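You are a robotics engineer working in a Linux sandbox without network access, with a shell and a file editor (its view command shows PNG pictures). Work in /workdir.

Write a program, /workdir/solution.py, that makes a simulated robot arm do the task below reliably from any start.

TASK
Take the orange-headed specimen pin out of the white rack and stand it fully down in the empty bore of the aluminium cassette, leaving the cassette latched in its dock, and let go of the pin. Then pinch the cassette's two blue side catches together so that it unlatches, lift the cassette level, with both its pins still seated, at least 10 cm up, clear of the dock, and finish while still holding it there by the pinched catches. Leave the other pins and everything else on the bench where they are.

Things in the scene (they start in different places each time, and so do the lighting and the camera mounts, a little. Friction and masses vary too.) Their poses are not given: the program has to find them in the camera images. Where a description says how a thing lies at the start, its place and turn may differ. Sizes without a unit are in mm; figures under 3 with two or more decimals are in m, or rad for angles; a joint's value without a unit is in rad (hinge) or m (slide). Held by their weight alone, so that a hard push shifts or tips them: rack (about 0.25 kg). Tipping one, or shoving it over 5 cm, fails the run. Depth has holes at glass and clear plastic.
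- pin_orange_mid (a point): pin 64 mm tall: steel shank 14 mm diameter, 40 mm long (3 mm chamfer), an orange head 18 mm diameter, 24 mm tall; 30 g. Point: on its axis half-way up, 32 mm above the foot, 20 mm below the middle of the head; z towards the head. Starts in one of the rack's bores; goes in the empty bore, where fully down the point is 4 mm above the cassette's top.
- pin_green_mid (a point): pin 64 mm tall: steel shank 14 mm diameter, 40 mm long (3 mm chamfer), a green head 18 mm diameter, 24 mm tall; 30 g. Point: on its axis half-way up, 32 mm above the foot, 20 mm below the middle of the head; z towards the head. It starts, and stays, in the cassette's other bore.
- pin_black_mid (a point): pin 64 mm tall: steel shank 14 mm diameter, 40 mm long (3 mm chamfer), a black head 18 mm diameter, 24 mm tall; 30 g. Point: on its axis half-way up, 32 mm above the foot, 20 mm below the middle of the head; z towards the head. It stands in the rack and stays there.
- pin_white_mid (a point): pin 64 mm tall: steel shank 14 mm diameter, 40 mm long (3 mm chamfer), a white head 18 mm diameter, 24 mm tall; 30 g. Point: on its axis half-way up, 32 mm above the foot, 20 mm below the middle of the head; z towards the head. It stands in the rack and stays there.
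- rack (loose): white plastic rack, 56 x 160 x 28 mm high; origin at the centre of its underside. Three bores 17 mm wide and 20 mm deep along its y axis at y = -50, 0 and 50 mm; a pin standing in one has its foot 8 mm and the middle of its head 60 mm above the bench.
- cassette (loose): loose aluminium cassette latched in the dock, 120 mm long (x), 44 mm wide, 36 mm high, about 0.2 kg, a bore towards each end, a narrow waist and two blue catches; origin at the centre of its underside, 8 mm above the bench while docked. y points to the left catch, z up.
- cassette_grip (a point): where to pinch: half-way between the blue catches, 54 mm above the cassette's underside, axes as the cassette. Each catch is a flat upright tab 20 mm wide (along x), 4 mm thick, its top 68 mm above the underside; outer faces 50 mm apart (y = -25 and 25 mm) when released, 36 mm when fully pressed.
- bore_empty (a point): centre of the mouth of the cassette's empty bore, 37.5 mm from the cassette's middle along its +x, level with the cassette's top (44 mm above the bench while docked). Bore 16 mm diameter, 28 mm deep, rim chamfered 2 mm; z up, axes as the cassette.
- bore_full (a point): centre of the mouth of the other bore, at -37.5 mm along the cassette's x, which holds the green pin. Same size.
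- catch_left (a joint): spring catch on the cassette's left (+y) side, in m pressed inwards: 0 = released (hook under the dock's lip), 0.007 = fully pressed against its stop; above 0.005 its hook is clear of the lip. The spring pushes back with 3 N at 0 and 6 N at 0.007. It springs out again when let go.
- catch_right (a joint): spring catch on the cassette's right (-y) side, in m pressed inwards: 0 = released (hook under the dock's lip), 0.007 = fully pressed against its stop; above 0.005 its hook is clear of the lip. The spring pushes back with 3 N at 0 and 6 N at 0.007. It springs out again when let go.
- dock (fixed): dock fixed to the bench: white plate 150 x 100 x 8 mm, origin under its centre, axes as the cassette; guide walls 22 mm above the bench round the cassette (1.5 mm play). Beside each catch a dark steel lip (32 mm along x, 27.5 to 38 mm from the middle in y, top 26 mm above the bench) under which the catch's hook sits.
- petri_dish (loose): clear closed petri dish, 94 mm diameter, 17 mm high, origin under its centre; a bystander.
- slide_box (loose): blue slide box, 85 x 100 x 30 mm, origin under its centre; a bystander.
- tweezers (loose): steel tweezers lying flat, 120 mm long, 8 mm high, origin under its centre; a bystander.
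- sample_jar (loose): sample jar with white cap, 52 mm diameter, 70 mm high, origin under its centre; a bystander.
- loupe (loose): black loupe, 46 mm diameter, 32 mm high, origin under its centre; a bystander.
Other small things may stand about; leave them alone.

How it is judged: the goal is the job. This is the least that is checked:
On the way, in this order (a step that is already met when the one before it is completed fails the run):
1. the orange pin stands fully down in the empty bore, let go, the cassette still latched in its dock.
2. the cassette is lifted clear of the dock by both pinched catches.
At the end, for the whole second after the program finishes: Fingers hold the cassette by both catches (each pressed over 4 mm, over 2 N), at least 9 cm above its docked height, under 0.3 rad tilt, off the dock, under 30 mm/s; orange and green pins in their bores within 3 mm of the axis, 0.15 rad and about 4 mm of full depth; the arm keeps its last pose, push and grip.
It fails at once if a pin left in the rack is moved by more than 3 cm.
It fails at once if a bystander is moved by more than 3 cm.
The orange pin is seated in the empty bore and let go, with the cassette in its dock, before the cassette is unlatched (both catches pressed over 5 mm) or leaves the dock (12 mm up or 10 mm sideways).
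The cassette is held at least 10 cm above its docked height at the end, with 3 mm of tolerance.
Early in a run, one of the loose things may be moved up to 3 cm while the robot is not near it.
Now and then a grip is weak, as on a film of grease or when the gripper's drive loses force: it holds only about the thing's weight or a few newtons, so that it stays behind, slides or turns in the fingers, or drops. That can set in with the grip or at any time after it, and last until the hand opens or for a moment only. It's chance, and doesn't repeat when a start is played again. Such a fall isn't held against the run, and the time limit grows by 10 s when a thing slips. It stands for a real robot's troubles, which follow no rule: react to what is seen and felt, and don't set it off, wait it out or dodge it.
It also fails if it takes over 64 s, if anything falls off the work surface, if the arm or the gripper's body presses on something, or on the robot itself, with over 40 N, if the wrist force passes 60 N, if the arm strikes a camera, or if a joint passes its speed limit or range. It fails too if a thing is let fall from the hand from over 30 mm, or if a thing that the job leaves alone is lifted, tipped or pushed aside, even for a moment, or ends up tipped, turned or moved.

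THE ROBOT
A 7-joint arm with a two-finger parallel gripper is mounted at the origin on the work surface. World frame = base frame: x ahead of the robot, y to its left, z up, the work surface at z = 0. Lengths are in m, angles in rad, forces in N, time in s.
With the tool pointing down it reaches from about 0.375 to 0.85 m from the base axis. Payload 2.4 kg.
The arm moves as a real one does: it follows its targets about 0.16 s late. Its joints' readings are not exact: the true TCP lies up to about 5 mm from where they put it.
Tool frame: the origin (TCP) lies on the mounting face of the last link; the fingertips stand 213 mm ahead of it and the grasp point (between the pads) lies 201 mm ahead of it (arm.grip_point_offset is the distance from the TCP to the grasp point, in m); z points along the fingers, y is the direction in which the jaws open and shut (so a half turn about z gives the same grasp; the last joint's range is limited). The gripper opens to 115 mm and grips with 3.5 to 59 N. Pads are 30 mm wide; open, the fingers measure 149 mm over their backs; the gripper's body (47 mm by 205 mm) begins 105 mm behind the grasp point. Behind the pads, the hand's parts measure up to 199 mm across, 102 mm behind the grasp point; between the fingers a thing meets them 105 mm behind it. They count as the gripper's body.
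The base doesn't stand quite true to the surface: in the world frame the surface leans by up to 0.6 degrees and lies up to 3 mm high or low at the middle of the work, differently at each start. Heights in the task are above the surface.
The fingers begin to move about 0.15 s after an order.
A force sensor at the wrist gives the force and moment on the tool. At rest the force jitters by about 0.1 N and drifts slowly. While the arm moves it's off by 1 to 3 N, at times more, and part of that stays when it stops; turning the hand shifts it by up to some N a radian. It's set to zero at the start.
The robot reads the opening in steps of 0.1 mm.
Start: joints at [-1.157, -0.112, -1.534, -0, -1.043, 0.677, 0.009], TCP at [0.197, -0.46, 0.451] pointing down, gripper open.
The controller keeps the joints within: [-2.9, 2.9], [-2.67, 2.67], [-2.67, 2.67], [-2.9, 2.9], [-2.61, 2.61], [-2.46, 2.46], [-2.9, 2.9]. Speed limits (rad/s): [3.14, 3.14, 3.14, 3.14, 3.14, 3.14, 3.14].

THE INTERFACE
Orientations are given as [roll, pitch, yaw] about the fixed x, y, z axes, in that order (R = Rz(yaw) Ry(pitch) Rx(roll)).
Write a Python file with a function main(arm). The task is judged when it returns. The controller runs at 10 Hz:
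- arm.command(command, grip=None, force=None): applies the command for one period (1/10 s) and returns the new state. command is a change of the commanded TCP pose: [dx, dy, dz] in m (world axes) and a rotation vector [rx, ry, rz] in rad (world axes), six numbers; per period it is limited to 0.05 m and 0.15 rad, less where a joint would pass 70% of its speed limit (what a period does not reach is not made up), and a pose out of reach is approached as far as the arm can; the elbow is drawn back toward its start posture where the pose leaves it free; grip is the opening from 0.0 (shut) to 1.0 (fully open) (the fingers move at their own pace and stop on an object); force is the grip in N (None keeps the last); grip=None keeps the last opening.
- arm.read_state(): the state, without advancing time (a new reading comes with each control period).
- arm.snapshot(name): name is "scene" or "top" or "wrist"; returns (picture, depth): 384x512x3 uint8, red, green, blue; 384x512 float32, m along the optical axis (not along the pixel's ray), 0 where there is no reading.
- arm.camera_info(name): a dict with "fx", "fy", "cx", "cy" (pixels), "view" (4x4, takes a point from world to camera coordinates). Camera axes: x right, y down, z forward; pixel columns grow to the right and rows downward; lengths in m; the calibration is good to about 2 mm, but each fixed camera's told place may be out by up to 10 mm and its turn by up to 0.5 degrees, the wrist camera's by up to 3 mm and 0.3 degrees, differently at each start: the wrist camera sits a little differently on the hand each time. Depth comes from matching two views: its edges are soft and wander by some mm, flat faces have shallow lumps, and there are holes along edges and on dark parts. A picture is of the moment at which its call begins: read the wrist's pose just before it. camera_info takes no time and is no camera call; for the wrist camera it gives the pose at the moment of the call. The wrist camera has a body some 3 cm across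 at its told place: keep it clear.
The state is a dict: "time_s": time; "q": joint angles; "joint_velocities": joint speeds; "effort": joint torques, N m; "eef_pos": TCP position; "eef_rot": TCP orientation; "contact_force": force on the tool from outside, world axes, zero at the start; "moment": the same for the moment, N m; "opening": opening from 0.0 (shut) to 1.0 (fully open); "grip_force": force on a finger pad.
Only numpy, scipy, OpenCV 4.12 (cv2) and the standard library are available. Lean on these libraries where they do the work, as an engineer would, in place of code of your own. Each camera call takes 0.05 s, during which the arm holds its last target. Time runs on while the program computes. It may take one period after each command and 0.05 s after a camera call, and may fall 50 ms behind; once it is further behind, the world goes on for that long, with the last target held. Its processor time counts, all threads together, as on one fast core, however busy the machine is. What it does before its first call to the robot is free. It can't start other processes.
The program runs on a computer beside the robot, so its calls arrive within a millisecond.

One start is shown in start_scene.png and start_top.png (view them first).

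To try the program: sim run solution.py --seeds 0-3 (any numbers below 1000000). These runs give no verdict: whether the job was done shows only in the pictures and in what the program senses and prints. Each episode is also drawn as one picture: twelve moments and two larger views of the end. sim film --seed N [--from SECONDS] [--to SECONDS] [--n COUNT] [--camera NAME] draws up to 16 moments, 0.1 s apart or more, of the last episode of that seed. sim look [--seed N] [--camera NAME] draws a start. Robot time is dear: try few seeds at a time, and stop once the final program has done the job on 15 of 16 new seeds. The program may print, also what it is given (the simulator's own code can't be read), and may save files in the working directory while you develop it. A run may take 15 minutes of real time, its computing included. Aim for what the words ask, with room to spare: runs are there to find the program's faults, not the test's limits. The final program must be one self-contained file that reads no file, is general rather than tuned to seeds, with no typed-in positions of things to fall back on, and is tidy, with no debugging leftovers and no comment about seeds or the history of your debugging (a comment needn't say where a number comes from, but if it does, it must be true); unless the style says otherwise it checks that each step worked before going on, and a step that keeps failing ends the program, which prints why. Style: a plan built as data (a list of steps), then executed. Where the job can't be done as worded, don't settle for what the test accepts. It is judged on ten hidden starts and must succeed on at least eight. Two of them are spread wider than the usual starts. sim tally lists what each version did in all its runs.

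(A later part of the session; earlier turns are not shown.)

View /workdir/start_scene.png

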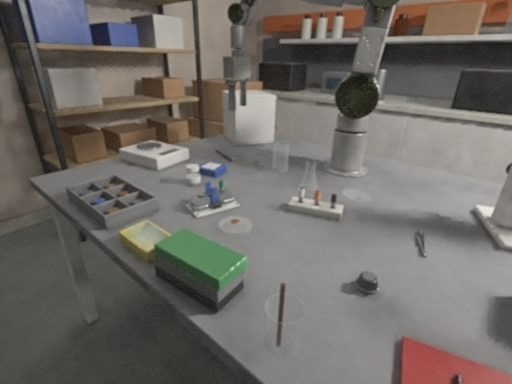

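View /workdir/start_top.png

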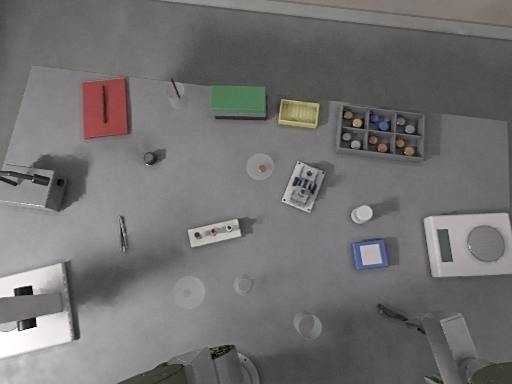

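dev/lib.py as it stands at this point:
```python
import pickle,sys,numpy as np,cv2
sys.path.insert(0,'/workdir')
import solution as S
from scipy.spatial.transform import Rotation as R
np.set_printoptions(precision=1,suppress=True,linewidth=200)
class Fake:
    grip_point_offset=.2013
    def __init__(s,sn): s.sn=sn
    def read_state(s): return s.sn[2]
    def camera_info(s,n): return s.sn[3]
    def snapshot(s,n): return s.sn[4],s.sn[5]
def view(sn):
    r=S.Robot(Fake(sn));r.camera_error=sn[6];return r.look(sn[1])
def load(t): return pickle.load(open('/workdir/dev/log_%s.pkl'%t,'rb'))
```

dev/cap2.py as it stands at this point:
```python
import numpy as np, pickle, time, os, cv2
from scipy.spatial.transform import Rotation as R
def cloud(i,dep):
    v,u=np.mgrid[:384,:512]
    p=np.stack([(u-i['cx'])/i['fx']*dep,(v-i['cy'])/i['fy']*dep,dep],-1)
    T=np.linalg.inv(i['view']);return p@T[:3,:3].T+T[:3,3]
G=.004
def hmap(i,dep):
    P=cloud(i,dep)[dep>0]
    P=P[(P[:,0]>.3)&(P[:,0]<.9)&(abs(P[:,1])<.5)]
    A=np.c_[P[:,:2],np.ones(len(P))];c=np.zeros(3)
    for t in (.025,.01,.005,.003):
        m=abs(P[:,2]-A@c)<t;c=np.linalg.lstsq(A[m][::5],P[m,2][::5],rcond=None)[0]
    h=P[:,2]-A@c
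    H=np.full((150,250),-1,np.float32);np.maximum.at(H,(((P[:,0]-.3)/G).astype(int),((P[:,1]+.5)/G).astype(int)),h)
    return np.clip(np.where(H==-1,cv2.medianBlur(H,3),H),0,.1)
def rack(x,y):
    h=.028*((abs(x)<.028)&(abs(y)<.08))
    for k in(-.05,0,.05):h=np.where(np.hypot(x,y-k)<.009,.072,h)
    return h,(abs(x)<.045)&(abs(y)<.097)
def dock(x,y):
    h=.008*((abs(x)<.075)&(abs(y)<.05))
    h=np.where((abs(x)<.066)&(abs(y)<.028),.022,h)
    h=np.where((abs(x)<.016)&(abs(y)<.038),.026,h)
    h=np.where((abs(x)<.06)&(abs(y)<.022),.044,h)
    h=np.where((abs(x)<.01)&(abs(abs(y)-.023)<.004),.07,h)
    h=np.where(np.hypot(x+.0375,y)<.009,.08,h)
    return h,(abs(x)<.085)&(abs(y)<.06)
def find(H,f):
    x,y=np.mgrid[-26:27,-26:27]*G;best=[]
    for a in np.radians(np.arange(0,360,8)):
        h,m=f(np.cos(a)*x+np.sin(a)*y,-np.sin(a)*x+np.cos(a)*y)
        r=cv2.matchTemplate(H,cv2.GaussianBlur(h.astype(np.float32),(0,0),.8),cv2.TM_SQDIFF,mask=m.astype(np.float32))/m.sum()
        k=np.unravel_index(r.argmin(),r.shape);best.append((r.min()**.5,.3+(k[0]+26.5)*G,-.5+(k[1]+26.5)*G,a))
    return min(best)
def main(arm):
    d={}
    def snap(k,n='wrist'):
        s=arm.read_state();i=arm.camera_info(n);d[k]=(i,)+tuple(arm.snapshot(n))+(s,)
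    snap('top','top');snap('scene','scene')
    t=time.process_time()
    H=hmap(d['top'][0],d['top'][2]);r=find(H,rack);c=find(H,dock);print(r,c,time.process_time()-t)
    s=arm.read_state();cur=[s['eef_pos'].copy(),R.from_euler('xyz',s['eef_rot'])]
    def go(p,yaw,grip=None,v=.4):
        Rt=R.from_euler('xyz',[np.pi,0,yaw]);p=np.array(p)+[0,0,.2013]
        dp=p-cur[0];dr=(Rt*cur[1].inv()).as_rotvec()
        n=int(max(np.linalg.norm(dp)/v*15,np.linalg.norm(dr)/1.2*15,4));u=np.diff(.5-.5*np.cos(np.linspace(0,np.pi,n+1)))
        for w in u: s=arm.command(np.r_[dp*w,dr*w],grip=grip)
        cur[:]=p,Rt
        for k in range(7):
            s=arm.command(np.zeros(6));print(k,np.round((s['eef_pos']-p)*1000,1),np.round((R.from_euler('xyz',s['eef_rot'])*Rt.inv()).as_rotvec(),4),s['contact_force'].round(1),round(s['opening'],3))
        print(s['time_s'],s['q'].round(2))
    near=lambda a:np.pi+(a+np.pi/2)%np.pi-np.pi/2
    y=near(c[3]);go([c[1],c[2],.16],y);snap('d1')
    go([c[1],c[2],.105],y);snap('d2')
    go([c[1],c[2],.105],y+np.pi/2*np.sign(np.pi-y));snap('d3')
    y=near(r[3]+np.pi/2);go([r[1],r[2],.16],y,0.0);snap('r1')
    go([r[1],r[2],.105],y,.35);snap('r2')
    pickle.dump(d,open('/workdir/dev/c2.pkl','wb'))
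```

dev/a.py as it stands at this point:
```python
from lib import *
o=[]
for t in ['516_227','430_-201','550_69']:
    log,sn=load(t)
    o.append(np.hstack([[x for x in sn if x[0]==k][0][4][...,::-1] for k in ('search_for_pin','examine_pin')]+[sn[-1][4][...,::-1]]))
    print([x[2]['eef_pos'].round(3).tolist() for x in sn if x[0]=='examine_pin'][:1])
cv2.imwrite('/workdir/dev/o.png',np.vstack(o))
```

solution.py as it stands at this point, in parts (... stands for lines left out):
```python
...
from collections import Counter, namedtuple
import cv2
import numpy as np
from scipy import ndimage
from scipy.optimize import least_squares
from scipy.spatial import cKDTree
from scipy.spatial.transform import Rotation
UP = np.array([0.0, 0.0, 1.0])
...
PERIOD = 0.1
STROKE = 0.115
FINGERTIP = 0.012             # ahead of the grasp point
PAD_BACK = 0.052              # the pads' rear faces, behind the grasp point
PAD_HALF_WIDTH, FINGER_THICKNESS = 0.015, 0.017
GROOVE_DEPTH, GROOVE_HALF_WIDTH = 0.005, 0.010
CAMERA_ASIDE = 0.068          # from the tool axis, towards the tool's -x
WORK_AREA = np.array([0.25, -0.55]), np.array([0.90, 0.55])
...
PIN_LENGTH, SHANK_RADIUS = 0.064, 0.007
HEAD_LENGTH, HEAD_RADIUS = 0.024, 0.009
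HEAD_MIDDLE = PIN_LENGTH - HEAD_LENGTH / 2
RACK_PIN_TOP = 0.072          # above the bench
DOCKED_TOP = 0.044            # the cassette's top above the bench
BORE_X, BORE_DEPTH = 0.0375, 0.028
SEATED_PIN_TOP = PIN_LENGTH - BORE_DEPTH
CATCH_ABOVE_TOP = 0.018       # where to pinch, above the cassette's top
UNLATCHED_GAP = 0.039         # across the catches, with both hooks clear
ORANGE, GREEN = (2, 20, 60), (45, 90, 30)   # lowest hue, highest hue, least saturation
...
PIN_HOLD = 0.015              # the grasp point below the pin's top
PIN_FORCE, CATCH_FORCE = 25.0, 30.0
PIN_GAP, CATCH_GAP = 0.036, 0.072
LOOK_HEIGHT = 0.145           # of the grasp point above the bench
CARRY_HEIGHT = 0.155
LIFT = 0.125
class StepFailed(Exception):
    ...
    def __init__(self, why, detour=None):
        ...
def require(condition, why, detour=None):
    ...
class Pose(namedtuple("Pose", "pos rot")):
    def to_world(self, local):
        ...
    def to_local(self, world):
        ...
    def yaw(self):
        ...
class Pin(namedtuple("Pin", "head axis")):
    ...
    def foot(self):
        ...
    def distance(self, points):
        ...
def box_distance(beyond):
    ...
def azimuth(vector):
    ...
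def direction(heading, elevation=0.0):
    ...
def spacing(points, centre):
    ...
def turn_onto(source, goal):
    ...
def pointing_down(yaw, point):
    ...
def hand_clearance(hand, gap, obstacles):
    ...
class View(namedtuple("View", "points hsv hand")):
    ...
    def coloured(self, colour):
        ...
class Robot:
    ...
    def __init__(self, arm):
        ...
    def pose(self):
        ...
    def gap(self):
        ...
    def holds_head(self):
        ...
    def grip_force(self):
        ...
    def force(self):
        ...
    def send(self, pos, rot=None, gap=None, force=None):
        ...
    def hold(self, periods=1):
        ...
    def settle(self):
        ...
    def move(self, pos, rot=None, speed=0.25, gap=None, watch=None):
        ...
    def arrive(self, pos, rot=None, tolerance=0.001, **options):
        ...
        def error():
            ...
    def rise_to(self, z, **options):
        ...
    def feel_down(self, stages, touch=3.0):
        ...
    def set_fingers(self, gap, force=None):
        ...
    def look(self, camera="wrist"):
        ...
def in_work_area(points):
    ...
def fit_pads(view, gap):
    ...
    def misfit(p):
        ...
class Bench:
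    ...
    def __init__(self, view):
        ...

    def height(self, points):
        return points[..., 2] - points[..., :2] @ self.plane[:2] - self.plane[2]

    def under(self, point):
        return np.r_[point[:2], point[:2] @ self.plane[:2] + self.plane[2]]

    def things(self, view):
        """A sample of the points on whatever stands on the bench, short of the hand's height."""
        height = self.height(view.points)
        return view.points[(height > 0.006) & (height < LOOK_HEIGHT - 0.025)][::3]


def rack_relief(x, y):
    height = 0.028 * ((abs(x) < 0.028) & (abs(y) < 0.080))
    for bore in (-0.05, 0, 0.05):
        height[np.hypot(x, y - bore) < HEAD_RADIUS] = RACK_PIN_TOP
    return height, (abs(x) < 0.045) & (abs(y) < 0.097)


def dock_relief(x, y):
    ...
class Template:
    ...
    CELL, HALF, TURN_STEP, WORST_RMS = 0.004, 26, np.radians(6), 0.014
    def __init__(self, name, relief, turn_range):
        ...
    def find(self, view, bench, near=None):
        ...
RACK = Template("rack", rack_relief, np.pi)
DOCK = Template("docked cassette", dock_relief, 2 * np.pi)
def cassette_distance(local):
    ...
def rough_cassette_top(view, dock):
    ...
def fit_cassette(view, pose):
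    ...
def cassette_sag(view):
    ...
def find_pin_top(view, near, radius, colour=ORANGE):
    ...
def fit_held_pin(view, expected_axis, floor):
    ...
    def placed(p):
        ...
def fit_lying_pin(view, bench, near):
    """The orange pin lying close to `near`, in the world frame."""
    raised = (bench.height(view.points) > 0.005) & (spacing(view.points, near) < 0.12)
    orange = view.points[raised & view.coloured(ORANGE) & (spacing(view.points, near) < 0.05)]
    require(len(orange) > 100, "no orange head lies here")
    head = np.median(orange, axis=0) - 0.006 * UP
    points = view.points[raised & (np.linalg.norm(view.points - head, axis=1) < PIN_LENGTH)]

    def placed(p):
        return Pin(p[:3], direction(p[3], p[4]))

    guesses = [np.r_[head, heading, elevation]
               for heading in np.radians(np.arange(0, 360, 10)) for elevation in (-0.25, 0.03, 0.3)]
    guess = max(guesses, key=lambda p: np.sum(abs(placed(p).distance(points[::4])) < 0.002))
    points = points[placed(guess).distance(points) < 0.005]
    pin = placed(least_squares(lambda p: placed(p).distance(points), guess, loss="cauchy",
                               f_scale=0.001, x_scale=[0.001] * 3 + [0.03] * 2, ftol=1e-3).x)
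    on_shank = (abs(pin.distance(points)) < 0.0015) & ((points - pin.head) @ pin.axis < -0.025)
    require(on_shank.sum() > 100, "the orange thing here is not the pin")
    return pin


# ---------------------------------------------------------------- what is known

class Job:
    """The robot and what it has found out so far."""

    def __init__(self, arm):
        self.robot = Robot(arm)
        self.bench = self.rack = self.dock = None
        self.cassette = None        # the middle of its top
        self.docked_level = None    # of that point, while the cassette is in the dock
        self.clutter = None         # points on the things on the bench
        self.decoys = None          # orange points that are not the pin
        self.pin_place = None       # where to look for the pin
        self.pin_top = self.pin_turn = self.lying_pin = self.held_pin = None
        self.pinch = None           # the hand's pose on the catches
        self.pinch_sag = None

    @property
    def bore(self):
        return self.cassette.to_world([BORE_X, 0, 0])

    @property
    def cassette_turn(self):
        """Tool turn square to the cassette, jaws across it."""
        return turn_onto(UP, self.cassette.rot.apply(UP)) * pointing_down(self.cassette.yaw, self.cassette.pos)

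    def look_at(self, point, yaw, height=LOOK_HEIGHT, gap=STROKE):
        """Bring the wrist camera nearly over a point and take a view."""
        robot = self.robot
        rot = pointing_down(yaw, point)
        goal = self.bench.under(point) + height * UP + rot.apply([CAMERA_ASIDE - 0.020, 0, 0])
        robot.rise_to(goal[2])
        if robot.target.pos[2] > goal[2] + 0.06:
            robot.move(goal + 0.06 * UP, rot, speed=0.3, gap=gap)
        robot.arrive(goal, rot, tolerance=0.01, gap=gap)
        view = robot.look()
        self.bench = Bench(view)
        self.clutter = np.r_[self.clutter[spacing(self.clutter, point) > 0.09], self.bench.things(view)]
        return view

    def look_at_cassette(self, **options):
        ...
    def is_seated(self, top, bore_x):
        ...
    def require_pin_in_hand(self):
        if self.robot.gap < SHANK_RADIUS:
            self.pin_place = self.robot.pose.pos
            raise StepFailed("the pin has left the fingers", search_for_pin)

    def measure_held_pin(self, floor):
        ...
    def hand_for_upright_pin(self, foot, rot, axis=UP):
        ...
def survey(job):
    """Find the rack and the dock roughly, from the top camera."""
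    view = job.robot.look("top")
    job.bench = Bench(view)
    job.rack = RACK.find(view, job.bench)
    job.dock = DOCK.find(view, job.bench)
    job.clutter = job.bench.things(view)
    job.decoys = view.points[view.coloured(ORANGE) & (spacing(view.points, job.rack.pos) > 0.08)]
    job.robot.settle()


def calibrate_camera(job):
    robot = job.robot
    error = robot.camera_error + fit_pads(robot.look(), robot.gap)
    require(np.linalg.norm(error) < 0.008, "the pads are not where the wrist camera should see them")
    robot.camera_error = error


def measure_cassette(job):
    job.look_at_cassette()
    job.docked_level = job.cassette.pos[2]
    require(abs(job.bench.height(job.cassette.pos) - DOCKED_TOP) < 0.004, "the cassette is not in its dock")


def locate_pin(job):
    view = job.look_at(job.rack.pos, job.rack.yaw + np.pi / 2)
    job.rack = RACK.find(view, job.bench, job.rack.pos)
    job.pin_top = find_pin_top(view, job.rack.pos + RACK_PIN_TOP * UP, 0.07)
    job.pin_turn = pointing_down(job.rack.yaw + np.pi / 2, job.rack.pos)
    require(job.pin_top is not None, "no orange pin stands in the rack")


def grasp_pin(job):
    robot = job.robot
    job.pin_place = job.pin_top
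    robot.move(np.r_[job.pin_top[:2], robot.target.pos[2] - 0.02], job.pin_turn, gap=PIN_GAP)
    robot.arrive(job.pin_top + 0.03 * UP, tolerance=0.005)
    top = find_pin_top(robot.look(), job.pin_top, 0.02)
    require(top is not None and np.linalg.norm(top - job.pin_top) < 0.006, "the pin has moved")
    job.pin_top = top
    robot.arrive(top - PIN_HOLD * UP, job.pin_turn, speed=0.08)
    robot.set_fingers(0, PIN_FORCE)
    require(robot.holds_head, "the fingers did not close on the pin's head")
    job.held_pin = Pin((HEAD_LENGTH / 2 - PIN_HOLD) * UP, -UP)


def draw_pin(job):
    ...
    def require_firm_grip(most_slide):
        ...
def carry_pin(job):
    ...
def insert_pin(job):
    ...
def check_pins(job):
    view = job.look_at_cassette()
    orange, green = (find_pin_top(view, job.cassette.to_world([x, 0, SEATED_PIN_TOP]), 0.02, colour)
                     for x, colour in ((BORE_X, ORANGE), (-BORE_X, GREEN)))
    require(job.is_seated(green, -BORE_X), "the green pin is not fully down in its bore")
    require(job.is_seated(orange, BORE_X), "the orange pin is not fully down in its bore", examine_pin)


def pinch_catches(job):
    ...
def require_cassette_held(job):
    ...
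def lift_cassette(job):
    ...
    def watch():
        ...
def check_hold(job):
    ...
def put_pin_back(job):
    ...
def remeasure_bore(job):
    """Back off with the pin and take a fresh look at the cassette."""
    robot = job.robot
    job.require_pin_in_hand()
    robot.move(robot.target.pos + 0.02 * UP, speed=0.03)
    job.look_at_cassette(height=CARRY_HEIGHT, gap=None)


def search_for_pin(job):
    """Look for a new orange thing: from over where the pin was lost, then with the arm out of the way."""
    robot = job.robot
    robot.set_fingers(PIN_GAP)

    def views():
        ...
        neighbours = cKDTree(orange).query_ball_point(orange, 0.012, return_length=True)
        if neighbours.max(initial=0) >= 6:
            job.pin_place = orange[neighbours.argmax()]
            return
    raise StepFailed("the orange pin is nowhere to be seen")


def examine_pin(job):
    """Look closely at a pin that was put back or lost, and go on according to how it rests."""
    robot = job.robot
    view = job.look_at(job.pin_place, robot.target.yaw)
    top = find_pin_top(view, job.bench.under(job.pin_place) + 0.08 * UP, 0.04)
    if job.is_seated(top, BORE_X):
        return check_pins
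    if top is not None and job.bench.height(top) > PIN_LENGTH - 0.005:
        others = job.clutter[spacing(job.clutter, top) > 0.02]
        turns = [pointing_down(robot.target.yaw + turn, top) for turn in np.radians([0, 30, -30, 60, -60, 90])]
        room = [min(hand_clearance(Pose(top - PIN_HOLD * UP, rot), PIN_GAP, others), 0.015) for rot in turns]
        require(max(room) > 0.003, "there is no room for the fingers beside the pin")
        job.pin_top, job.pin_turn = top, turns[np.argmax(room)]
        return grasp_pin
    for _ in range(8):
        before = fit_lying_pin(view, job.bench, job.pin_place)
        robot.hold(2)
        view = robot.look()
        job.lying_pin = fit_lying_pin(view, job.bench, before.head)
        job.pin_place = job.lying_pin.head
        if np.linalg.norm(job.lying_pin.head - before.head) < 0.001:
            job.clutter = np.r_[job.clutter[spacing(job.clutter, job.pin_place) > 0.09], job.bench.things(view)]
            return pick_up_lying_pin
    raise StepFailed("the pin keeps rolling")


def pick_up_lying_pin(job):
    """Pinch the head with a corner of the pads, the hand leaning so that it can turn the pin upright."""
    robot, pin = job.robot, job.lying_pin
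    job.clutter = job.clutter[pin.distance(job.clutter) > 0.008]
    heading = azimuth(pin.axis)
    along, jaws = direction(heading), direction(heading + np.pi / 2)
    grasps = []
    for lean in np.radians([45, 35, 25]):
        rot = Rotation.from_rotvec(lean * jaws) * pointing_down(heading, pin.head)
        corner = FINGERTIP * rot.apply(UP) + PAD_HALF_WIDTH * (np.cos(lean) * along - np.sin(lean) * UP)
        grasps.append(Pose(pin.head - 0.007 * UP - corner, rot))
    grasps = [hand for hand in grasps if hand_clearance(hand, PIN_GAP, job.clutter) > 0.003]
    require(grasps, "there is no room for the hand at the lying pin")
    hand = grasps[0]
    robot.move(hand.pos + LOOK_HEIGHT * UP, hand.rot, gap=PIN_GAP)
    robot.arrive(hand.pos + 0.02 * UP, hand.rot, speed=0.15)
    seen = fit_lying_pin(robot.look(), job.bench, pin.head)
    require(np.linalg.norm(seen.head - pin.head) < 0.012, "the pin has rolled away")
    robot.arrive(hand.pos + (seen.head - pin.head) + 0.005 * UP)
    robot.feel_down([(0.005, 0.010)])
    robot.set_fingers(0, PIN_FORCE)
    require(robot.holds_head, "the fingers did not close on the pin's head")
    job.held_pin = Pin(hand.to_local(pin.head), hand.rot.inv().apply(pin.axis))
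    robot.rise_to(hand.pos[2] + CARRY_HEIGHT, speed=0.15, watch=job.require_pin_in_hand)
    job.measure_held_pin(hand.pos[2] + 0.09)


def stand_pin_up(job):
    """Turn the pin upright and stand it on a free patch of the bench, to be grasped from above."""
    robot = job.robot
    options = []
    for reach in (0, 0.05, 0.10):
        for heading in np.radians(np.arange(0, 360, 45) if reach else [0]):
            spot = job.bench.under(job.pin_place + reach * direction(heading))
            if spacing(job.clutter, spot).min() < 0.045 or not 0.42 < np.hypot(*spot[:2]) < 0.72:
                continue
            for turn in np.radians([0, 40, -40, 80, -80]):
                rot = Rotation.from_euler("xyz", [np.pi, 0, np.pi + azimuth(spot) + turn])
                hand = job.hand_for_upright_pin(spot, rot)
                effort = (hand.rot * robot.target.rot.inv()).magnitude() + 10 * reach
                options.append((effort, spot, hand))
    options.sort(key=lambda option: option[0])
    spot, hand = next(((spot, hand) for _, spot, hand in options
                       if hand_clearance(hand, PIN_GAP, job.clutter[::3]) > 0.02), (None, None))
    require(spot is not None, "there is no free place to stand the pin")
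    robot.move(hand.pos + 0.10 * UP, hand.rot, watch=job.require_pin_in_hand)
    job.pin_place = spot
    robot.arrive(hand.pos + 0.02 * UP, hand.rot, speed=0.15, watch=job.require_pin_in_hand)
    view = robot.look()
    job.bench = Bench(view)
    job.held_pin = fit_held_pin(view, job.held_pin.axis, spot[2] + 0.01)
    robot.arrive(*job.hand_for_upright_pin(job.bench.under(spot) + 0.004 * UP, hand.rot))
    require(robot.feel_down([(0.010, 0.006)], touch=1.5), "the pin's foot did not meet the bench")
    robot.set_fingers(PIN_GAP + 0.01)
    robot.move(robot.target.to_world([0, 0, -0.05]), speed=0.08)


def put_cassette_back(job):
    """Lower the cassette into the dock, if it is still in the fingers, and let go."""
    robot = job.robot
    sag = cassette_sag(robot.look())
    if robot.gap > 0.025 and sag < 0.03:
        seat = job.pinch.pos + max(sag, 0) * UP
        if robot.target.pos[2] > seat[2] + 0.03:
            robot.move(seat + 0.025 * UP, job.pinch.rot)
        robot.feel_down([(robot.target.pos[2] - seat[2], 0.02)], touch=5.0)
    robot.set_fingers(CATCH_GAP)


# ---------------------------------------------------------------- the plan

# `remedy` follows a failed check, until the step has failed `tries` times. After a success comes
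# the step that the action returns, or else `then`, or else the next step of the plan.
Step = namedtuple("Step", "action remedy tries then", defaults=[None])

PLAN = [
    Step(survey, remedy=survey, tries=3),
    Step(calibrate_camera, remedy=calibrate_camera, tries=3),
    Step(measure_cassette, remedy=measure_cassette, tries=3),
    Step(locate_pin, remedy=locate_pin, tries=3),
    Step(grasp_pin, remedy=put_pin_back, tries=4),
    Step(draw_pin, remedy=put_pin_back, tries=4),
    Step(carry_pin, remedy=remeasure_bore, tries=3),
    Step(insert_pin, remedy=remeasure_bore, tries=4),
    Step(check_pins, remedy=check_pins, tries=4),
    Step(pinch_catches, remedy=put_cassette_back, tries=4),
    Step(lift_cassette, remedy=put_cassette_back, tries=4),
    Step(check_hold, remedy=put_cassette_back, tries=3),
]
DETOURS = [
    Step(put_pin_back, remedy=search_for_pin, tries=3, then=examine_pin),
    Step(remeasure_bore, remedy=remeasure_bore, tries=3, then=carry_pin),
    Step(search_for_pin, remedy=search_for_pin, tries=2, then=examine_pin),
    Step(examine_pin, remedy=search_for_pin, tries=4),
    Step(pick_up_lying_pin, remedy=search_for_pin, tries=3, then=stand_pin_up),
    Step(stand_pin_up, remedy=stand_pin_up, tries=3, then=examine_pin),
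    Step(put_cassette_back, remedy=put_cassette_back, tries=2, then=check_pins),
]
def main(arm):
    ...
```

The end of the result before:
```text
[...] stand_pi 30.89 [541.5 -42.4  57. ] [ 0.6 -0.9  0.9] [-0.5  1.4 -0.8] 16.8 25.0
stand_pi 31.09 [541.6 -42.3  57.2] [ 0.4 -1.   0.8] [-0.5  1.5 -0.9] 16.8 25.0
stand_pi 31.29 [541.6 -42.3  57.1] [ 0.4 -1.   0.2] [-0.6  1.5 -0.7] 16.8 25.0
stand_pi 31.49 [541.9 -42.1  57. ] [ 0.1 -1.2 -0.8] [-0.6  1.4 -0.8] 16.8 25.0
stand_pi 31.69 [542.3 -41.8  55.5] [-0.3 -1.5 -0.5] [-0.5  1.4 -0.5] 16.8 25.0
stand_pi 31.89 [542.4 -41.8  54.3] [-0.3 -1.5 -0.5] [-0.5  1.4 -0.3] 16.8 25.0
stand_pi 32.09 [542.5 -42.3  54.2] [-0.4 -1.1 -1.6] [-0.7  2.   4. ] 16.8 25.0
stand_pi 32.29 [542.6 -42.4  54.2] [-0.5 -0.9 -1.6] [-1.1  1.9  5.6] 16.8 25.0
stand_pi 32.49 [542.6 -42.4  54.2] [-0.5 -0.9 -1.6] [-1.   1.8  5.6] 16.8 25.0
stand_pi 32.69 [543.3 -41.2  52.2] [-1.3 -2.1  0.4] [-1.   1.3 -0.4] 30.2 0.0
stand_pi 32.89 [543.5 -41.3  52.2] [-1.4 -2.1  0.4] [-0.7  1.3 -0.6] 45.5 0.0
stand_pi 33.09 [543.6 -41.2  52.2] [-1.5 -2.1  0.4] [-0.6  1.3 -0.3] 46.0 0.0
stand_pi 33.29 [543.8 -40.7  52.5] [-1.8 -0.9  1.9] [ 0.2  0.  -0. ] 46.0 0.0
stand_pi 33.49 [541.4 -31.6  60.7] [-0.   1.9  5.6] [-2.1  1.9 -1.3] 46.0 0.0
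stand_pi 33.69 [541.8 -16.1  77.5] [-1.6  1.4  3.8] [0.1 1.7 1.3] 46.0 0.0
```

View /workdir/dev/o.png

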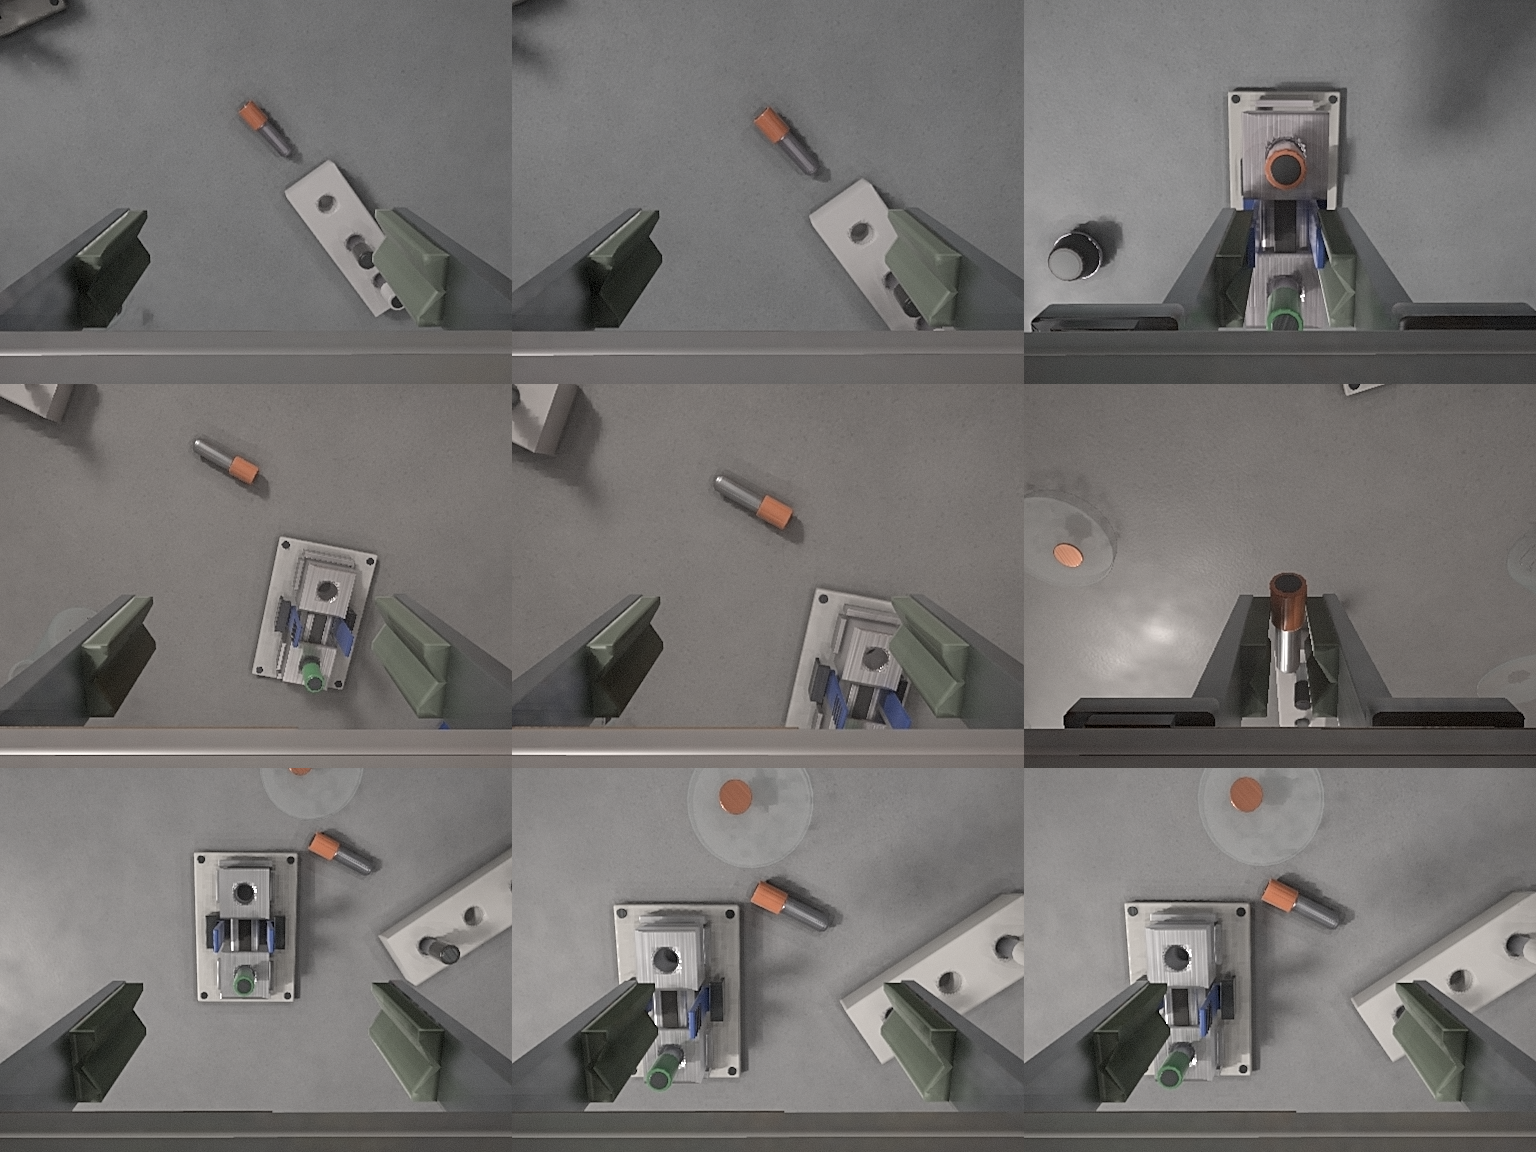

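```bash
cd /workdir; python3 - <<'E'
s=open('solution.py').read()
def rep(a,b,n=1):
    global s
    assert s.count(a)>=1,a
    s=s.replace(a,b)
rep('''    def things(self, view):
        """A sample of the points on whatever stands on the bench, short of the hand's height."""
        height = self.height(view.points)
        return view.points[(height > 0.006) & (height < LOOK_HEIGHT - 0.025)][::3]''','''    def things(self, view, lowest=0.006):
        """A sample of the points on whatever stands on the bench, short of the hand's height."""
        height = self.height(view.points)
        return view.points[(height > lowest) & (height < LOOK_HEIGHT - 0.025)][::3]''')
rep('''def rack_relief(''','''def find_glass(arm):
    """Points that may be in glassware: neither fixed camera gets a depth reading from behind them."""
    (x0, y0), (x1, y1) = WORK_AREA
    points = np.mgrid[x0:x1:0.008, y0:y1:0.008, 0.01:0.12:0.02].reshape(3, -1).T
    for camera, margin in (("top", 3), ("scene", 7)):
        info, (_, depth) = arm.camera_info(camera), arm.snapshot(camera)
        holes = cv2.morphologyEx(np.uint8(depth == 0), cv2.MORPH_OPEN, np.ones((5, 5)))
        holes = cv2.dilate(holes, np.ones((margin, margin)))
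        x, y, z = (points @ info["view"][:3, :3].T + info["view"][:3, 3]).T
        pixels = [y / z * info["fy"] + info["cy"], x / z * info["fx"] + info["cx"]]
        points = points[ndimage.map_coordinates(holes, pixels, order=0) > 0]
    return points


def rack_relief(''')
rep("job.clutter = job.bench.things(view)\n","job.clutter = job.bench.things(view, lowest=0.014)\n    job.glass = find_glass(job.robot.arm)\n")
rep('''        self.clutter = None         # points on the things on the bench
''','''        self.clutter = None         # points on the opaque things on the bench
        self.glass = None           # points in the clear ones
''')
rep('''    @property
    def cassette_turn(self):''','''    @property
    def obstacles(self):
        return np.r_[self.clutter, self.glass]

    @property
    def cassette_turn(self):''')
rep("hand_clearance(hand, PIN_GAP, job.clutter) > 0.003","hand_clearance(hand, PIN_GAP, job.obstacles) > 0.003")
rep("spacing(job.clutter, spot).min()","spacing(obstacles, spot).min()")
rep("hand_clearance(hand, PIN_GAP, job.clutter[::3])","hand_clearance(hand, PIN_GAP, obstacles)")
rep('''    robot = job.robot
    options = []''','''    robot, obstacles = job.robot, job.obstacles[::3]
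    options = []''')
rep("    job.clutter = job.clutter[pin.distance(job.clutter) > 0.008]","    job.clutter = job.clutter[pin.distance(job.clutter) > 0.010]")
rep('''        self.clutter = np.r_[self.clutter[spacing(self.clutter, point) > 0.09], self.bench.things(view)]
        return view
''','''        self.update_clutter(view, point)
        return view

    def update_clutter(self, view, centre):
        self.clutter = np.r_[self.clutter[spacing(self.clutter, centre) > 0.09], self.bench.things(view)]
''')
rep("job.clutter = np.r_[job.clutter[spacing(job.clutter, job.pin_place) > 0.09], job.bench.things(view)]","job.update_clutter(view, job.pin_place)")
open('solution.py','w').write(s)
E
cat > dev/a.py <<'E'
from lib import *
import time
o=[]
def draw(sets):
    im=np.full((560,700,3),255,np.uint8)
    for P,c in sets:
        for p in P: cv2.circle(im,(int(350-p[1]*640),int(560-(p[0]-.15)*640)),1,c if c else (0,int(255-p[2]*2200),255),-1)
    return im
log,sn=load('430_-201');v=view(sn[0]);b=S.Bench(v)
w=[view(x) for x in sn if x[0] in('search_for_pin','examine_pin','locate_pin','measure_cassette')]
o.append(draw([(b.things(v),(255,180,180)),(b.things(v,.014),(255,0,0))]+[(S.Bench(x).things(x),(0,0,255)) for x in w]))
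d=pickle.load(open('/workdir/dev/c2.pkl','rb'))
class A:
    def camera_info(s,n): return d[n][0]
    def snapshot(s,n): return d[n][1:3]
t=time.time();g=S.find_glass(A());print(time.time()-t,len(g))
o.append(draw([(g[np.argsort(g[:,2])],None)]))
cv2.imwrite('/workdir/dev/o.png',np.hstack(o))
E
python3 dev/a.py
```

View /workdir/dev/o.png

```text
0.0041124820709228516 1202
```

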